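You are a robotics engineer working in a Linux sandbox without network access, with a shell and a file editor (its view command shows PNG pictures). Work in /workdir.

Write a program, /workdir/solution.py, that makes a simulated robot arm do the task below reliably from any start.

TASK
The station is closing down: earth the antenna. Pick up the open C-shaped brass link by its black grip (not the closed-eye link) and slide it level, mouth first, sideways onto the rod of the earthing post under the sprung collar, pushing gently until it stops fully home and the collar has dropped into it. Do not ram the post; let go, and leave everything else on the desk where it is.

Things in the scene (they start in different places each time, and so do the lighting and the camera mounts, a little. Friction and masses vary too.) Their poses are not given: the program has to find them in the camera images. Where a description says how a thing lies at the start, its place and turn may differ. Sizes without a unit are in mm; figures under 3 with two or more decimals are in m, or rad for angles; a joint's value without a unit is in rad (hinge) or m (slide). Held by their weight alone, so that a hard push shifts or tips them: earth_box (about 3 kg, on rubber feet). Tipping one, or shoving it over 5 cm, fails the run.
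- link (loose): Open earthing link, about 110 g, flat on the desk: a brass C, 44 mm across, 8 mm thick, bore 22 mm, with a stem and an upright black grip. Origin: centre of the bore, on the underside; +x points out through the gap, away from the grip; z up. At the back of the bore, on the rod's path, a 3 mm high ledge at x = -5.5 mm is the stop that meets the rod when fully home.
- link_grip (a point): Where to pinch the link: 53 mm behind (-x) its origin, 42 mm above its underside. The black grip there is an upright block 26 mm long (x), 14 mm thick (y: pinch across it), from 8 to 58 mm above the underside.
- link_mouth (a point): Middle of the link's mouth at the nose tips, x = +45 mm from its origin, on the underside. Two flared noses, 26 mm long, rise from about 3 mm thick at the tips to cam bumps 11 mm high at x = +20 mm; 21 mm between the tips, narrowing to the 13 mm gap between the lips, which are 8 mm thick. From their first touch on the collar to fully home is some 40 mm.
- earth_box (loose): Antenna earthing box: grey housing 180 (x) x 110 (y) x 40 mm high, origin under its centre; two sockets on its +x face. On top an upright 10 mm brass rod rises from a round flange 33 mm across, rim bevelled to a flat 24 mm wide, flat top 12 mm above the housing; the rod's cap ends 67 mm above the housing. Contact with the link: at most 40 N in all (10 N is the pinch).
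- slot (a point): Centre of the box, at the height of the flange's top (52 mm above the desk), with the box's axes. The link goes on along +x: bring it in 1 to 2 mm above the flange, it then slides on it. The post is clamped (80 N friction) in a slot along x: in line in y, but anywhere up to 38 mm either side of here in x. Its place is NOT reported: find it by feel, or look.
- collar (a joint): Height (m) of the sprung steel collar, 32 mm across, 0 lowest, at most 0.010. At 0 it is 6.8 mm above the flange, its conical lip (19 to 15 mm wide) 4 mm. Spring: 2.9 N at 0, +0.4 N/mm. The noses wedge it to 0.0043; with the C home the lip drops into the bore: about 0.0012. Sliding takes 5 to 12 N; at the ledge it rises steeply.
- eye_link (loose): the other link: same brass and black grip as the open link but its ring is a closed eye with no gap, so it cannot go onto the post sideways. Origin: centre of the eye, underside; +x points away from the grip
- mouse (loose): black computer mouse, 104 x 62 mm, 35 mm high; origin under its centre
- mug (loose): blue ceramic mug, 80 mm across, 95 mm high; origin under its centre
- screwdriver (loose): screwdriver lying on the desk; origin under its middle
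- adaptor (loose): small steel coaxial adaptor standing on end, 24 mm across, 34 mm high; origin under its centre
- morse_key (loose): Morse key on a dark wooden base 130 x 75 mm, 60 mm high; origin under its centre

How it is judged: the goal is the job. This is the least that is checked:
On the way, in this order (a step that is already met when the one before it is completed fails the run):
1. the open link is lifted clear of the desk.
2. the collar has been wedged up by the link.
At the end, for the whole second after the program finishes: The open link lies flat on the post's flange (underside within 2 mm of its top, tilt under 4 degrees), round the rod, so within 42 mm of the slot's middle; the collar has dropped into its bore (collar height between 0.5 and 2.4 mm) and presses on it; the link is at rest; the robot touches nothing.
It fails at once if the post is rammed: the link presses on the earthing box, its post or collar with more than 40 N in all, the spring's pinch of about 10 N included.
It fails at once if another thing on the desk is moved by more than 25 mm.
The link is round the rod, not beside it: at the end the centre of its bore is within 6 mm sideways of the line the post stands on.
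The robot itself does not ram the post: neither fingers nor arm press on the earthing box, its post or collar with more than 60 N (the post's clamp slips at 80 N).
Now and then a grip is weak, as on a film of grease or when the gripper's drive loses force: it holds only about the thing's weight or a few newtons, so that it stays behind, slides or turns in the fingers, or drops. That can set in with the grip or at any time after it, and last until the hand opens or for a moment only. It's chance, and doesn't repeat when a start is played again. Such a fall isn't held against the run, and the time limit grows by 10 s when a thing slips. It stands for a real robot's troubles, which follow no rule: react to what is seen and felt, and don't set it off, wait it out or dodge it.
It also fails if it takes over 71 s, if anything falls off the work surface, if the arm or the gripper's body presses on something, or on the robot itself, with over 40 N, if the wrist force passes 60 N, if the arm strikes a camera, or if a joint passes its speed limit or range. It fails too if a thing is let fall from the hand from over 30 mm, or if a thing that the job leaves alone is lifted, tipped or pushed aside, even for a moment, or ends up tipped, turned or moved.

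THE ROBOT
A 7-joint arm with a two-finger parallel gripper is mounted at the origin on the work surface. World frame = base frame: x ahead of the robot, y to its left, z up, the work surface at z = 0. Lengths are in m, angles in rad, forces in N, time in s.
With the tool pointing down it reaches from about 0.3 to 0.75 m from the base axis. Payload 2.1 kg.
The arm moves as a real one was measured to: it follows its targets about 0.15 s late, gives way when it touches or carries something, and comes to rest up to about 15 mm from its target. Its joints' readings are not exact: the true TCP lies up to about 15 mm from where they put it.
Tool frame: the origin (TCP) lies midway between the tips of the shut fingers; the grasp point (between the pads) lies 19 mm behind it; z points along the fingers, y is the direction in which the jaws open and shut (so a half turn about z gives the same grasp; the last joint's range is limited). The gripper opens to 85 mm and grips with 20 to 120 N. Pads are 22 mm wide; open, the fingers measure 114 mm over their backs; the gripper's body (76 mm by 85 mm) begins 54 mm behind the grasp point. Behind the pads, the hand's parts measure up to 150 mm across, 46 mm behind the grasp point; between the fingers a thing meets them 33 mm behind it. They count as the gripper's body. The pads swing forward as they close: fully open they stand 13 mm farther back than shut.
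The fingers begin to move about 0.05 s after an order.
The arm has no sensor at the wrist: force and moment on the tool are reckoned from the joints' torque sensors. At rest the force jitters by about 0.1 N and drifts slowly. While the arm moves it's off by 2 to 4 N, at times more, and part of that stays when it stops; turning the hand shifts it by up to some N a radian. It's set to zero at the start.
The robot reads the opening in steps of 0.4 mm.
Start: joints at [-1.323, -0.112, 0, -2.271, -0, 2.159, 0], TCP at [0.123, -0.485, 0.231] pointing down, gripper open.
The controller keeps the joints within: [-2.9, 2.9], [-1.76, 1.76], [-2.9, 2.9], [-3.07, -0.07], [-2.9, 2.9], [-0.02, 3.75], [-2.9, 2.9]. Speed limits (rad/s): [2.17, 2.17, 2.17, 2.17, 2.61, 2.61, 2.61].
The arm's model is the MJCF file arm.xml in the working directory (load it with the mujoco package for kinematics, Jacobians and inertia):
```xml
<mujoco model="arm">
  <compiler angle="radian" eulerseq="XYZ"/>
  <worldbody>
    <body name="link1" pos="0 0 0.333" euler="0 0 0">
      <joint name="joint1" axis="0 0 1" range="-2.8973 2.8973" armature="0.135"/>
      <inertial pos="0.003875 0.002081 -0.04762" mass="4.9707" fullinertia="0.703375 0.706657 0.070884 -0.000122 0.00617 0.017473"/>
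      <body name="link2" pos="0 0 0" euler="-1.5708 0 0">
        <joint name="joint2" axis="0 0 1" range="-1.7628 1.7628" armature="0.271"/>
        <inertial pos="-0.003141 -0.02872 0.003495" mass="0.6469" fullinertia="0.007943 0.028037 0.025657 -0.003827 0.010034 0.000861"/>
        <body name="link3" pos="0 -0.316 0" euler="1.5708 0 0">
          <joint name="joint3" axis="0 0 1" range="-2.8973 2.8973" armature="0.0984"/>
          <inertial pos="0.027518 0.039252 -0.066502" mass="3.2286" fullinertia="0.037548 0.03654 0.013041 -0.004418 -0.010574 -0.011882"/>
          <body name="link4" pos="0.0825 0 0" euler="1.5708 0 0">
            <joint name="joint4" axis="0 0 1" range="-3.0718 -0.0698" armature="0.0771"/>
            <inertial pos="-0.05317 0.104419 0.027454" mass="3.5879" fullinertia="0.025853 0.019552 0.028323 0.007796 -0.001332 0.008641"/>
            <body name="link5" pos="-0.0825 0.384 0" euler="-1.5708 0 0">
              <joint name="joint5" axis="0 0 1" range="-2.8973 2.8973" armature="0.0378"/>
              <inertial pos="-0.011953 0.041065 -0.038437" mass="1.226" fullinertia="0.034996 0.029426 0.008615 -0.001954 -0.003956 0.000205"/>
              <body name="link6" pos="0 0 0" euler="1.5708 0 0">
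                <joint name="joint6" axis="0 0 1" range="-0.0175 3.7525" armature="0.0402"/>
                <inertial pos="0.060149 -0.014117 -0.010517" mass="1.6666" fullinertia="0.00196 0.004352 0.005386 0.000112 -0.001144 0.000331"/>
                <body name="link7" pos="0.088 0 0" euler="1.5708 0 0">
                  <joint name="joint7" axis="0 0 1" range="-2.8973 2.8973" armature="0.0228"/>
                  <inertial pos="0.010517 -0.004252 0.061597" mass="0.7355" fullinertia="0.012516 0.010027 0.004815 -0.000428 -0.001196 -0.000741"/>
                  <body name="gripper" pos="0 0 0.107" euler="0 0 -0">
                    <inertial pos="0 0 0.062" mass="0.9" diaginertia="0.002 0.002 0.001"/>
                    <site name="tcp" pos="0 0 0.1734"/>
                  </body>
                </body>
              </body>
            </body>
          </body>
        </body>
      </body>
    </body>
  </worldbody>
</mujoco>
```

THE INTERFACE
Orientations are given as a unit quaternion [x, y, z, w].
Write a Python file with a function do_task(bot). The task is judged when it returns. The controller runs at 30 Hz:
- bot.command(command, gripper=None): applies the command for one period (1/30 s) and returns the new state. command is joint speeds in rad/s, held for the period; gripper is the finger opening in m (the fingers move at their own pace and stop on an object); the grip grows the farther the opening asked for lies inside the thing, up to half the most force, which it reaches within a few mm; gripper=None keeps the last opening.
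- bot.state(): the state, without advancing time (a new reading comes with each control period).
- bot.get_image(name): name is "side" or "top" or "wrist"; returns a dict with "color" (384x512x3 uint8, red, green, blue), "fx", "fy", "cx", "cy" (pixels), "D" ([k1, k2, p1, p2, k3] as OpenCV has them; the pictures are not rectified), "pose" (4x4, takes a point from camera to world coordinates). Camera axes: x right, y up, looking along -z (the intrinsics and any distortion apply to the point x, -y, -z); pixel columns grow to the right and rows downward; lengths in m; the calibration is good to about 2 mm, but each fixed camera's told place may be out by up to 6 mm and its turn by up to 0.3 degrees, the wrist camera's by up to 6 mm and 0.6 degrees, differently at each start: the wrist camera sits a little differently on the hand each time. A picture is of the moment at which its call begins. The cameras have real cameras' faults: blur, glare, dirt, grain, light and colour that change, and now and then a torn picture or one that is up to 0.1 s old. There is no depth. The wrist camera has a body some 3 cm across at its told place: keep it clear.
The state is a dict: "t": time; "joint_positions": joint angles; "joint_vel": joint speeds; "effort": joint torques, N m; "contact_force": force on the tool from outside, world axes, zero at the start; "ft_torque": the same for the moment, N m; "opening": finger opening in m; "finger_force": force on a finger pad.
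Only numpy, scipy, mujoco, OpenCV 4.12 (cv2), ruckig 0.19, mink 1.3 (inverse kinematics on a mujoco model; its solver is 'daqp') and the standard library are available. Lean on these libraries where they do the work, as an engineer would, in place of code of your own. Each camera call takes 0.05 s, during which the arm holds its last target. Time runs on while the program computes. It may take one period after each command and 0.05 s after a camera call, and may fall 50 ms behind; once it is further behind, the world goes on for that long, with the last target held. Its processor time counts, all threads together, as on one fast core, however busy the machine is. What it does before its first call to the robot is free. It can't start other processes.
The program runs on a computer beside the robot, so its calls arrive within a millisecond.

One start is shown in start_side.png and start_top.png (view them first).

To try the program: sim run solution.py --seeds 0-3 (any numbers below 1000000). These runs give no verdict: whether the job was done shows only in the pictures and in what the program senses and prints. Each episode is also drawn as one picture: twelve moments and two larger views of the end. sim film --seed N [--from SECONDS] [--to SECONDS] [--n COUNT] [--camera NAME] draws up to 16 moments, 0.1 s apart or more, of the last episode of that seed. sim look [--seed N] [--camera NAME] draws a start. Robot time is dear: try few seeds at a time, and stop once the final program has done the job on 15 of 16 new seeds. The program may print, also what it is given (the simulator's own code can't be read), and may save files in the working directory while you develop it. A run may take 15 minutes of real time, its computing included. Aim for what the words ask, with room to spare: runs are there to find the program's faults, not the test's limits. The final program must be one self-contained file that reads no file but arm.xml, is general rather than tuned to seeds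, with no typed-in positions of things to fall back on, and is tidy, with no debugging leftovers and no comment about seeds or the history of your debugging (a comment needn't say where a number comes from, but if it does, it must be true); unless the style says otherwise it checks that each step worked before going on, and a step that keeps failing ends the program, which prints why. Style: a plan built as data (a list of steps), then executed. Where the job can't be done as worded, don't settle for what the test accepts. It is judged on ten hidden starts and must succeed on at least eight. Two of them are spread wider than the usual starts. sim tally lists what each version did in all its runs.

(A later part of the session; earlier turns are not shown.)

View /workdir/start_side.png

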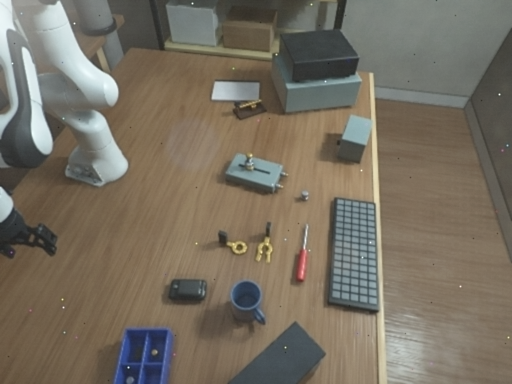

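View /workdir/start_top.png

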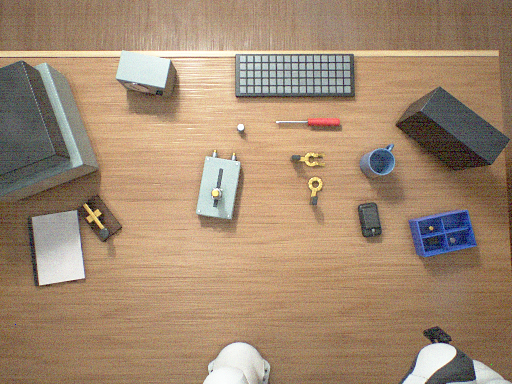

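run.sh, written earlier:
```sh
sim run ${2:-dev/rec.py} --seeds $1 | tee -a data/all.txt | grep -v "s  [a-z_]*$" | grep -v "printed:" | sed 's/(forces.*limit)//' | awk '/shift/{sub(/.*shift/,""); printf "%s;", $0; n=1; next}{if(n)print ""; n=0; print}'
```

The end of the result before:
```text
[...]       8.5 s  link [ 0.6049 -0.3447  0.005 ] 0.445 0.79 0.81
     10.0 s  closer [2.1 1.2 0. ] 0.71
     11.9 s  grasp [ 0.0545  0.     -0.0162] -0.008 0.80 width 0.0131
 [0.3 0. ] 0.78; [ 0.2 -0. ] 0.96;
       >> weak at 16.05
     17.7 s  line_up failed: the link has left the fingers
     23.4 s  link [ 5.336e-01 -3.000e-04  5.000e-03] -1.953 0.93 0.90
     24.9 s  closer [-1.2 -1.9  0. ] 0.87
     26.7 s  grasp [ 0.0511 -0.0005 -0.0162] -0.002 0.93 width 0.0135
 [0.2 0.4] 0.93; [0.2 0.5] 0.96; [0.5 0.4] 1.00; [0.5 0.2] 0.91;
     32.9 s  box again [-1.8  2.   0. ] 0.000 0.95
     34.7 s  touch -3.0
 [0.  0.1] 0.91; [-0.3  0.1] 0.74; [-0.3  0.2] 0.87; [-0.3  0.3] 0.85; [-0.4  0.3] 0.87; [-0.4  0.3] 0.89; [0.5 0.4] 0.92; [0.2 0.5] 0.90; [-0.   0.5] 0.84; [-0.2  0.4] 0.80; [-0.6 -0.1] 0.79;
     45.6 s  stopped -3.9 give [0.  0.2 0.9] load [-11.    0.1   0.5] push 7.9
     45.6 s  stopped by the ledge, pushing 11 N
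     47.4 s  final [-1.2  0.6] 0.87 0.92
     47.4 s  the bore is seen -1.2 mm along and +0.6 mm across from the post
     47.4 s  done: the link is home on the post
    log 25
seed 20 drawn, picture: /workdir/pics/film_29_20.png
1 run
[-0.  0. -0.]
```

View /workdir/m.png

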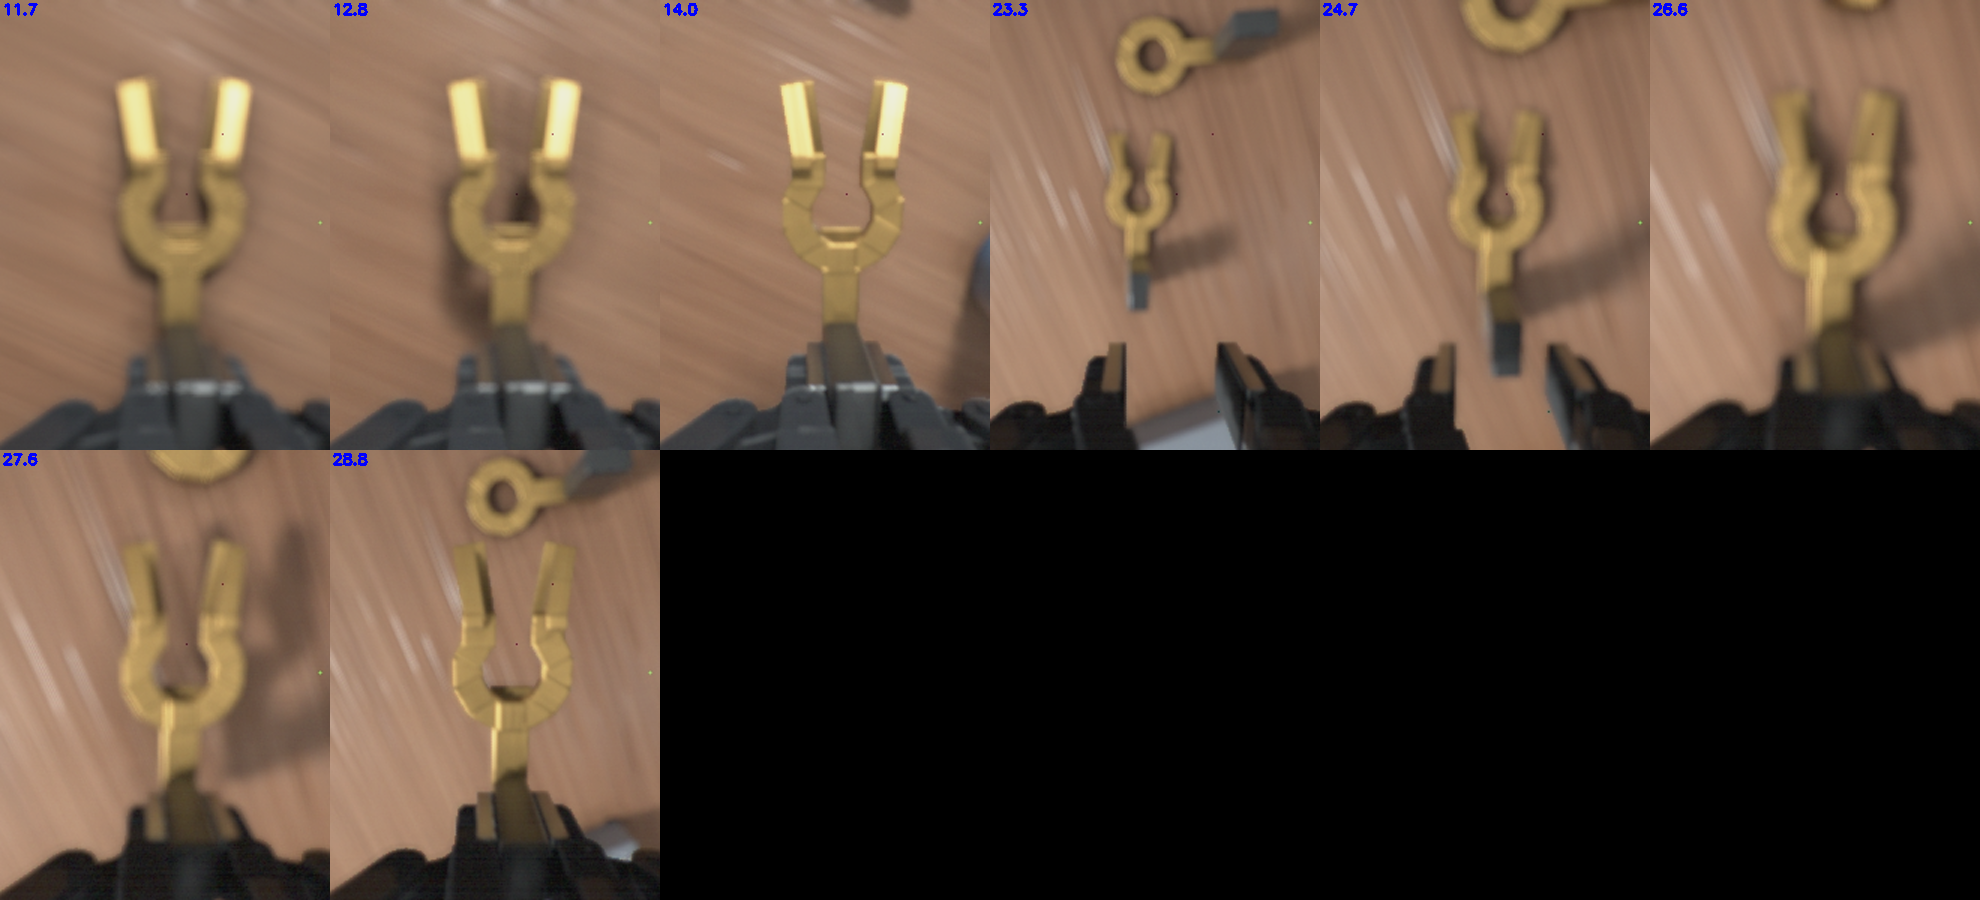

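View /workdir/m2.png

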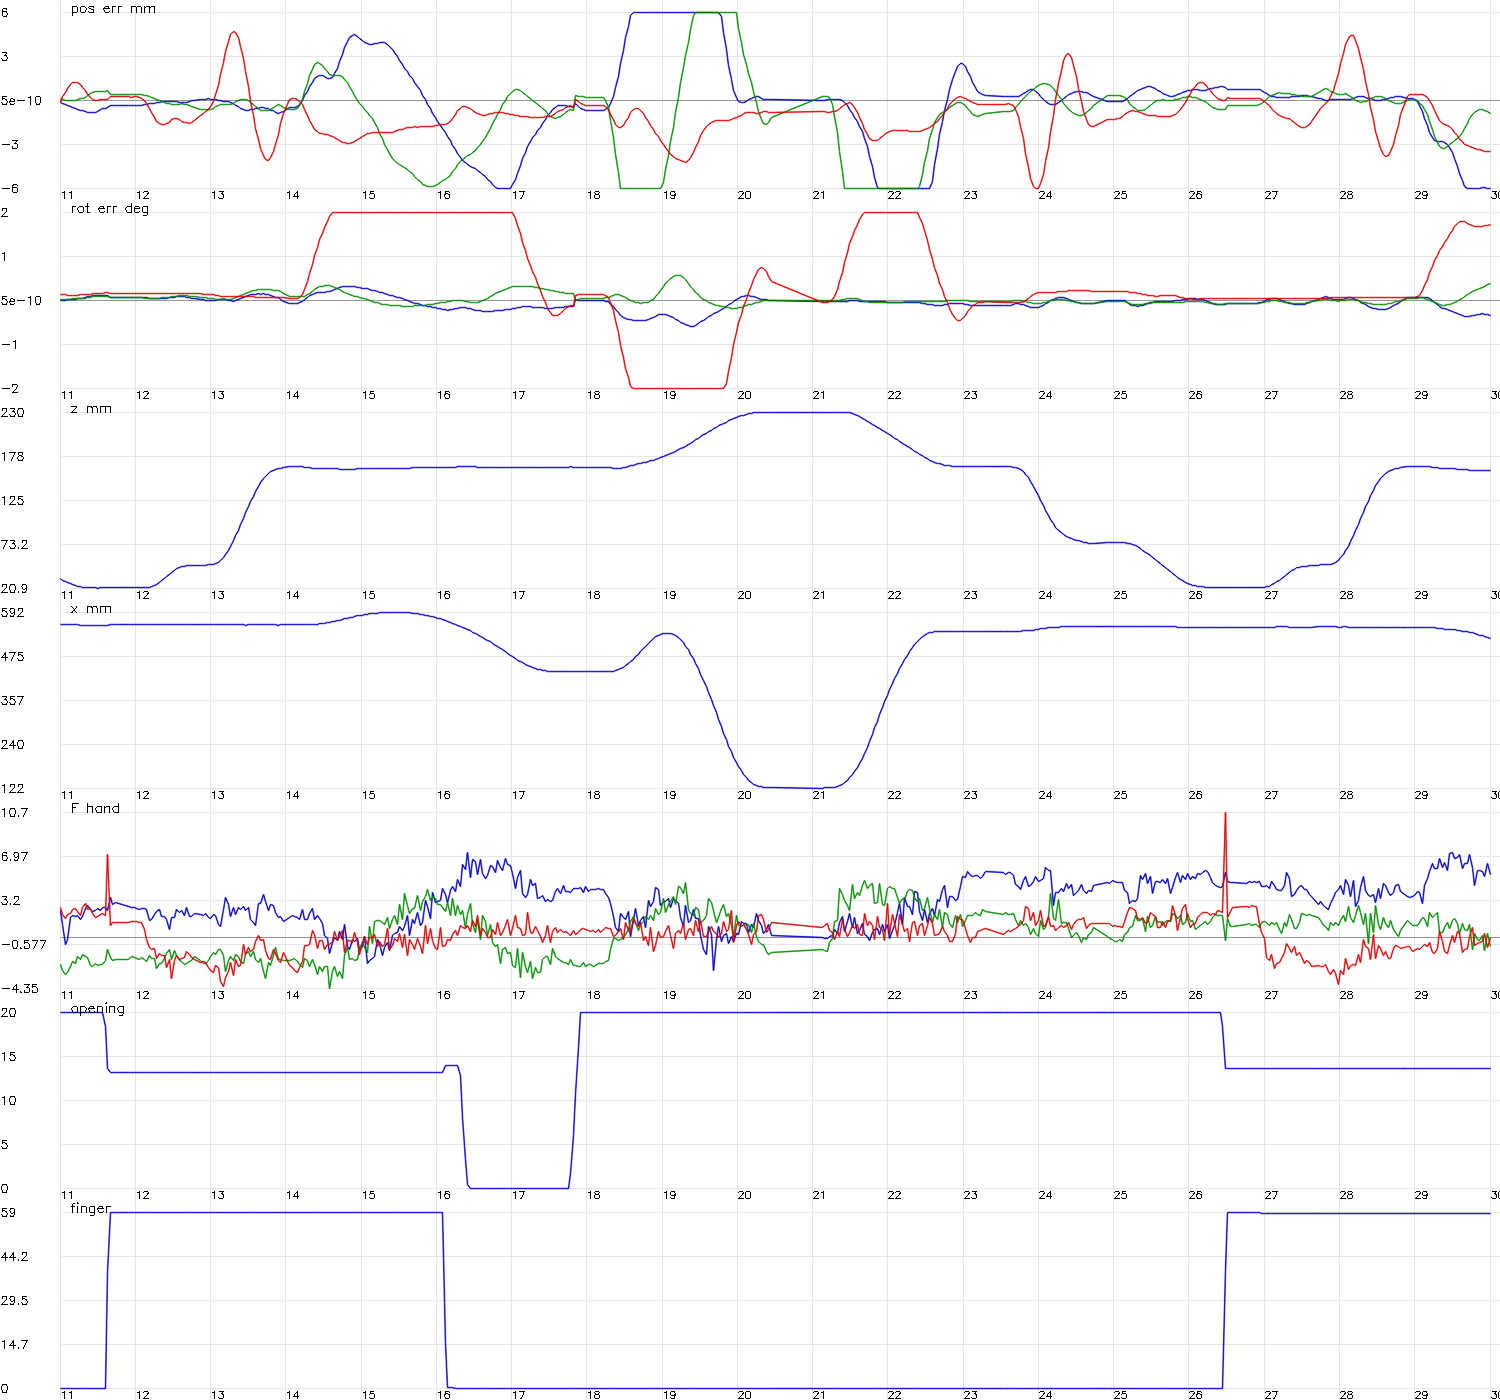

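```bash
cd /workdir; awk 'length>120' solution.py; python -m pyflakes solution.py 2>/dev/null; md5sum solution.py; sh dev/run.sh 100-107 solution.py
```

```text
6779f43aa072569becc624e4f441930d  solution.py
seed 100: ran (36.03 s, 0.73 s of it while the program computed)
  peaks : {'wrist_N': 11.39, 'joint_speed': 0.62}
     33.0 s  stopped by the ledge, pushing 11 N
     34.7 s  the bore is seen -0.9 mm along and -1.2 mm across from the post
     34.7 s  done: the link is home on the post
seed 101: ran (31.74 s, 0.79 s of it while the program computed)
  peaks : {'wrist_N': 11.88, 'joint_speed': 0.62}
     28.7 s  stopped by the ledge, pushing 11 N
     30.4 s  the bore is seen -0.3 mm along and +0.1 mm across from the post
     30.4 s  done: the link is home on the post
seed 102: ran (32.12 s, 1.18 s of it while the program computed)
  peaks : {'wrist_N': 9.34, 'joint_speed': 0.62}
     29.0 s  stopped by the ledge, pushing 11 N
     30.8 s  the bore is seen -0.5 mm along and +1.5 mm across from the post
     30.8 s  done: the link is home on the post
seed 103: ran (34.43 s, 1.03 s of it while the program computed)
  peaks : {'wrist_N': 12.21, 'joint_speed': 0.62}
     31.4 s  stopped by the ledge, pushing 11 N
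     33.1 s  the bore is seen -1.2 mm along and +0.6 mm across from the post
     33.1 s  done: the link is home on the post
seed 104: ran (36.01 s, 1.02 s of it while the program computed)
  peaks : {'wrist_N': 15.86, 'joint_speed': 0.62}
     32.9 s  stopped by the ledge, pushing 11 N
     34.7 s  the bore is seen -1.3 mm along and -0.3 mm across from the post
     34.7 s  done: the link is home on the post
seed 105: ran (31.02 s, 1.24 s of it while the program computed)
  peaks : {'wrist_N': 12.77, 'joint_speed': 0.62}
     27.9 s  stopped by the ledge, pushing 11 N
     29.7 s  the bore is seen -1.3 mm along and -0.3 mm across from the post
     29.7 s  done: the link is home on the post
seed 106: ran (34.1 s, 0.88 s of it while the program computed)
  peaks : {'wrist_N': 16.57, 'joint_speed': 0.62}
     31.0 s  stopped by the ledge, pushing 11 N
     32.8 s  the bore is seen -0.3 mm along and +0.9 mm across from the post
     32.8 s  done: the link is home on the post
seed 107: ran (34.6 s, 1.1 s of it while the program computed)
  peaks : {'wrist_N': 11.65, 'joint_speed': 0.62}
     31.5 s  stopped by the ledge, pushing 11 N
     33.3 s  the bore is seen -0.5 mm along and +0.5 mm across from the post
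     33.3 s  done: the link is home on the post
seed 100 drawn, picture: /workdir/pics/film_37_100.png
seed 101 drawn, picture: /workdir/pics/film_37_101.png
seed 102 drawn, picture: /workdir/pics/film_37_102.png
seed 103 drawn, picture: /workdir/pics/film_37_103.png
seed 104 drawn, picture: /workdir/pics/film_37_104.png
seed 105 drawn, picture: /workdir/pics/film_37_105.png
seed 106 drawn, picture: /workdir/pics/film_37_106.png
seed 107 drawn, picture: /workdir/pics/film_37_107.png
8 run
```

```bash
cd /workdir; sh dev/run.sh 108-115 solution.py; python - <<'E'
import cv2,glob,numpy as np
for name,ss in (('m.png',range(100,108)),('m2.png',range(108,116))):
    o=[]
    for s in ss:
        im=cv2.imread(sorted(glob.glob(f'pics/film_*_{s}.png'))[-1]); t=np.hstack([cv2.resize(im[675:990,190:440],None,fx=1.3,fy=1.3),im[715:1125,640:1200]][:2] if 0 else [cv2.resize(im[675:990,190:440],(325,410)),im[715:1125,640:1200]]); cv2.putText(t,str(s),(5,25),0,.8,(255,0,0),2); o.append(t)
    cv2.imwrite(name,np.vstack([np.hstack(o[i:i+2]) for i in range(0,8,2)]))
E
sim tally
```

View /workdir/m.png

View /workdir/m2.png

```text
seed 108: ran (50.14 s, 1.12 s of it while the program computed)
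  peaks : {'wrist_N': 11.45, 'joint_speed': 0.62}
     15.4 s  line_up failed: the link has slipped in the fingers
     47.1 s  stopped by the ledge, pushing 11 N
     48.8 s  the bore is seen -1.2 mm along and -0.5 mm across from the post
     48.8 s  done: the link is home on the post
seed 109: ran (38.99 s, 0.79 s of it while the program computed)
  peaks : {'wrist_N': 12.18, 'joint_speed': 0.62}
     10.6 s  lift_link failed: the grip has gone weak
     35.9 s  stopped by the ledge, pushing 11 N
     37.7 s  the bore is seen -0.2 mm along and -1.4 mm across from the post
     37.7 s  done: the link is home on the post
seed 110: ran (33.47 s, 0.92 s of it while the program computed)
  peaks : {'wrist_N': 12.62, 'joint_speed': 0.62}
     30.4 s  stopped by the ledge, pushing 11 N
     32.2 s  the bore is seen -0.6 mm along and +0.7 mm across from the post
     32.2 s  done: the link is home on the post
seed 111: ran (34.29 s, 1.46 s of it while the program computed)
  peaks : {'wrist_N': 11.94, 'joint_speed': 0.62}
     31.2 s  stopped by the ledge, pushing 11 N
     33.0 s  the bore is seen -1.0 mm along and +0.9 mm across from the post
     33.0 s  done: the link is home on the post
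seed 112: ran (32.37 s, 1.35 s of it while the program computed)
  peaks : {'wrist_N': 16.71, 'joint_speed': 0.62}
     29.3 s  stopped by the ledge, pushing 11 N
     31.1 s  the bore is seen -1.3 mm along and +0.6 mm across from the post
     31.1 s  done: the link is home on the post
seed 113: ran (33.66 s, 0.88 s of it while the program computed)
  peaks : {'wrist_N': 10.77, 'joint_speed': 0.62}
     30.6 s  stopped by the ledge, pushing 11 N
     32.4 s  the bore is seen -1.7 mm along and -0.3 mm across from the post
     32.4 s  done: the link is home on the post
seed 114: ran (32.72 s, 1.13 s of it while the program computed)
  peaks : {'wrist_N': 10.15, 'joint_speed': 0.62}
     29.6 s  stopped by the ledge, pushing 11 N
     31.4 s  the bore is seen -1.2 mm along and +0.8 mm across from the post
     31.4 s  done: the link is home on the post
seed 115: ran (33.04 s, 1.18 s of it while the program computed)
  peaks : {'wrist_N': 12.19, 'joint_speed': 0.62}
     30.0 s  stopped by the ledge, pushing 11 N
     31.7 s  the bore is seen -1.0 mm along and -1.0 mm across from the post
     31.7 s  done: the link is home on the post
seed 108 drawn, picture: /workdir/pics/film_45_108.png
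seed 109 drawn, picture: /workdir/pics/film_45_109.png
seed 110 drawn, picture: /workdir/pics/film_45_110.png
seed 111 drawn, picture: /workdir/pics/film_45_111.png
seed 112 drawn, picture: /workdir/pics/film_45_112.png
seed 113 drawn, picture: /workdir/pics/film_45_113.png
seed 114 drawn, picture: /workdir/pics/film_45_114.png
seed 115 drawn, picture: /workdir/pics/film_45_115.png
8 run
versions 1-5: 9 runs
version 6, dev/rec.py: 4 runs, on seeds 2,6,9,11; peak wrist force 19 N, highest fall 36 mm, largest shift of a thing to be left alone 0 mm
version 7, dev/rec.py: 4 runs, on seeds 6,9,12-13; peak wrist force 14 N, highest fall 0 mm, largest shift of a thing to be left alone 0 mm
version 8, dev/h_a.py: 1 runs, on seeds 14; peak wrist force 19 N, highest fall 0 mm, largest shift of a thing to be left alone 0 mm
version 9, dev/h_b.py: 1 runs, on seeds 15; peak wrist force 12 N, highest fall 0 mm, largest shift of a thing to be left alone 0 mm
version 10, dev/h_c.py: 1 runs, on seeds 16; peak wrist force 11 N, highest fall 0 mm, largest shift of a thing to be left alone 0 mm
version 11, dev/h_a.py: 1 runs, on seeds 17; peak wrist force 13 N, highest fall 0 mm, largest shift of a thing to be left alone 0 mm
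version 12, dev/h_c.py: 1 runs, on seeds 18; peak wrist force 11 N, highest fall 1 mm, largest shift of a thing to be left alone 0 mm
version 13, dev/rec.py: 4 runs, on seeds 10,34,37,46; peak wrist force 12 N, highest fall 0 mm, largest shift of a thing to be left alone 0 mm
version 14, dev/h_c.py: 1 runs, on seeds 46; peak wrist force 12 N, highest fall 98 mm, largest shift of a thing to be left alone 0 mm
version 15, dev/h_c.py: 1 runs, on seeds 19; peak wrist force 13 N, highest fall 102 mm, largest shift of a thing to be left alone 0 mm
version 16, dev/h_c.py: 1 runs, on seeds 20; peak wrist force 13 N, highest fall 97 mm, largest shift of a thing to be left alone 0 mm
version 17, solution.py as it stands: 16 runs, on seeds 100-115; peak wrist force 17 N, highest fall 0 mm, largest shift of a thing to be left alone 0 mm
```

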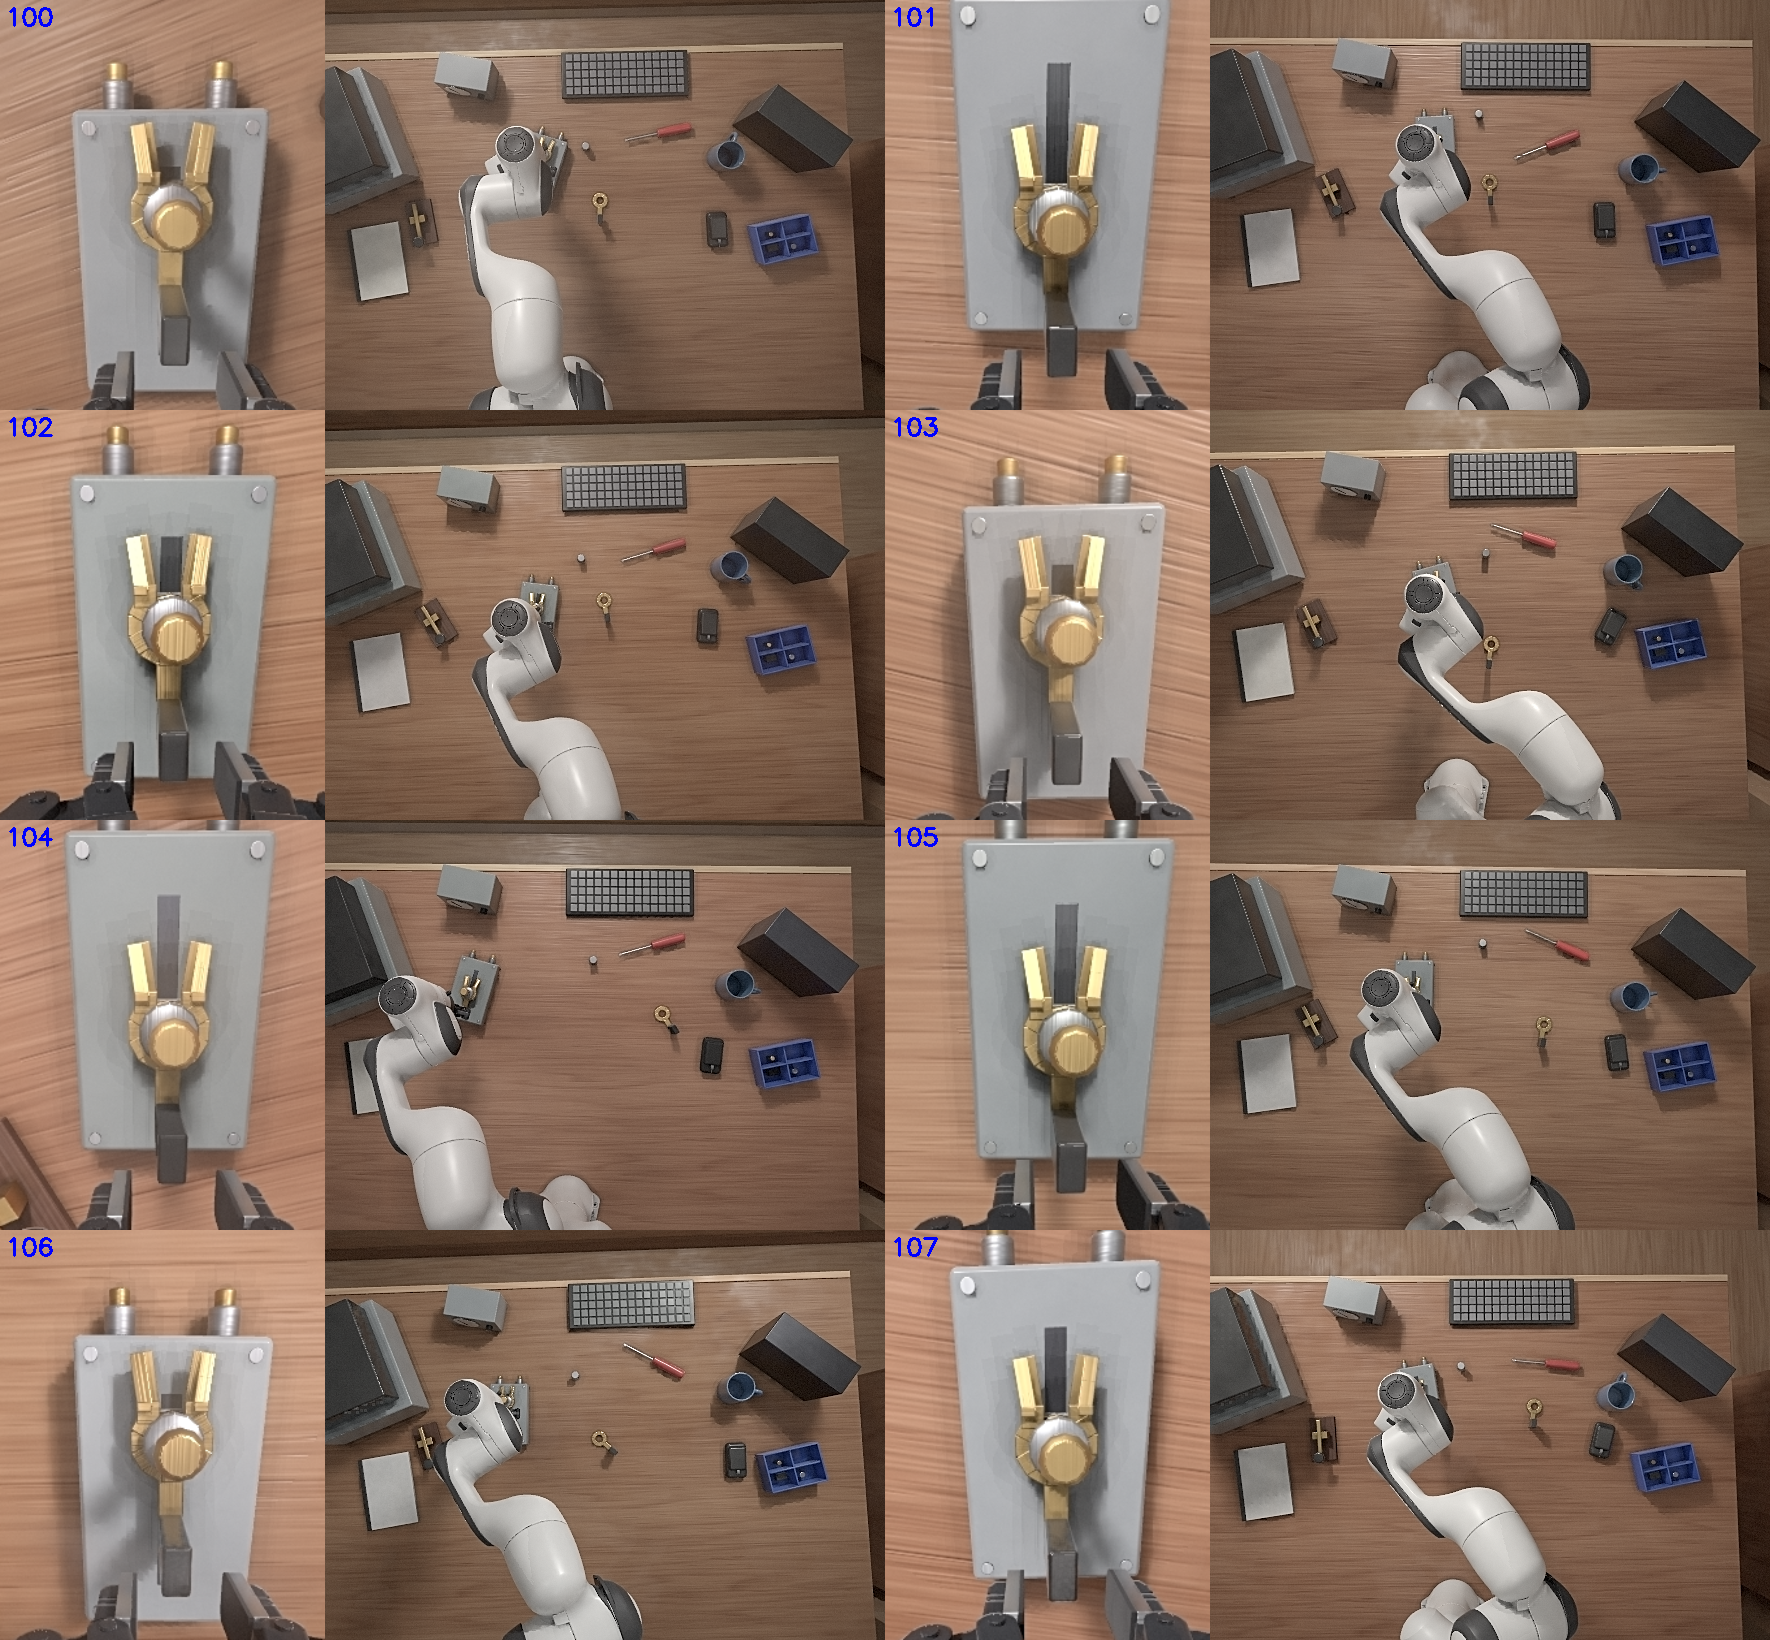

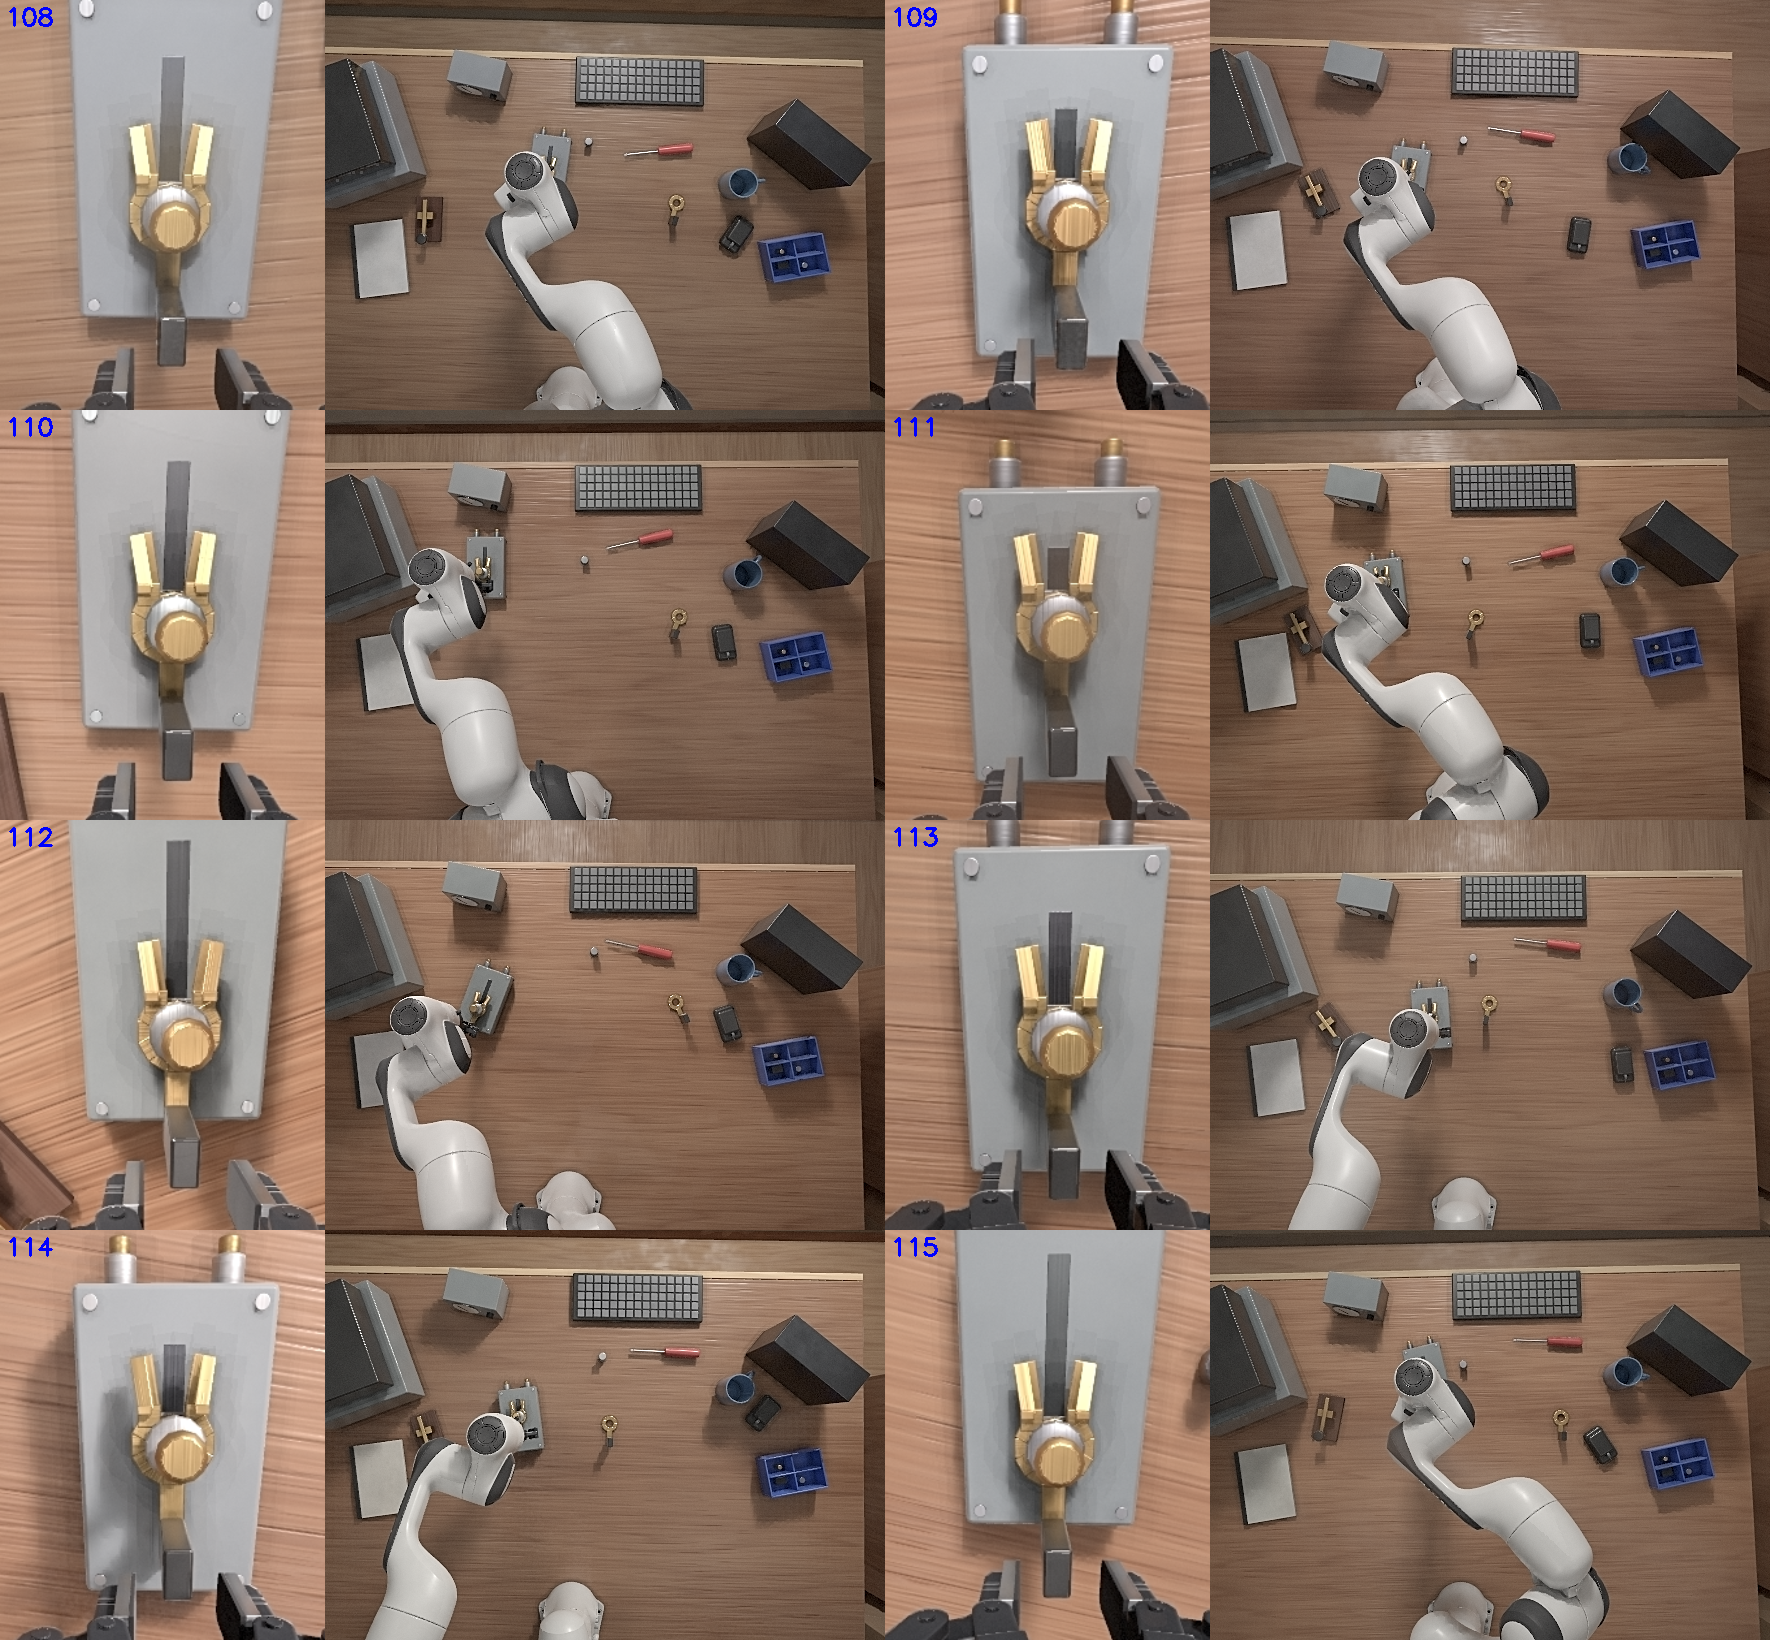

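```bash
cd /workdir; grep -n -i -E "seed|#D|pickle|open\(|debug" solution.py; grep -n "#" solution.py; python - <<'E'
import ast,re
s=open('solution.py').read(); t=ast.parse(s)
names=[n.name for n in ast.walk(t) if isinstance(n,(ast.FunctionDef,ast.ClassDef))]+re.findall(r'\b[A-Z][A-Z_]{2,}\b',s)
print([n for n in set(names) if len(re.findall(r'\b'+n+r'\b',s))<2], len(s.splitlines()))
E
md5sum solution.py
```

```text
502:        seeds = [(0.0, turn)]
504:            seeds += [(-side * swing, side * 2.6) for side in (1, -1) for swing in (0.7, 1.2, 1.7)]
506:        for swing, wrist in seeds:
42:# ---------------------------------------------------------------- geometry
64:# An outline is an array of rows: point (3), outward normal (3), height of the wall below the point.
104:# Shapes tell which points (x, y) of a thing's own frame it covers, seen from above.
126:# ---------------------------------------------------------------- vision
427:# ---------------------------------------------------------------- the arm
428:# Poses are of the "hand": the TCP, with z up along the fingers and x towards the wrist camera.
432:TIGHT, ROOMY = 0.08, 0.2  # margins kept from the ends of the joints' ranges
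433:# The arm's response, fitted to its logged motion: a dead time, then springs, dampers and dry friction.
670:# ---------------------------------------------------------------- the job
672:GRASP = frame(GRIP_X, 0, 16 * MM)  # low on the grip, so that the push has little leverage to twist it
795:# The steps.
970:# The remedies. Each returns the step to go on from.
1004:        # A link that hangs by its grip lands nose first; in eased fingers it turns flat as the hand comes down.
['ROLL', 'INTER_LINEAR', 'do_task', 'INTER_AREA', 'PITCH'] 1099
6779f43aa072569becc624e4f441930d  solution.py
```

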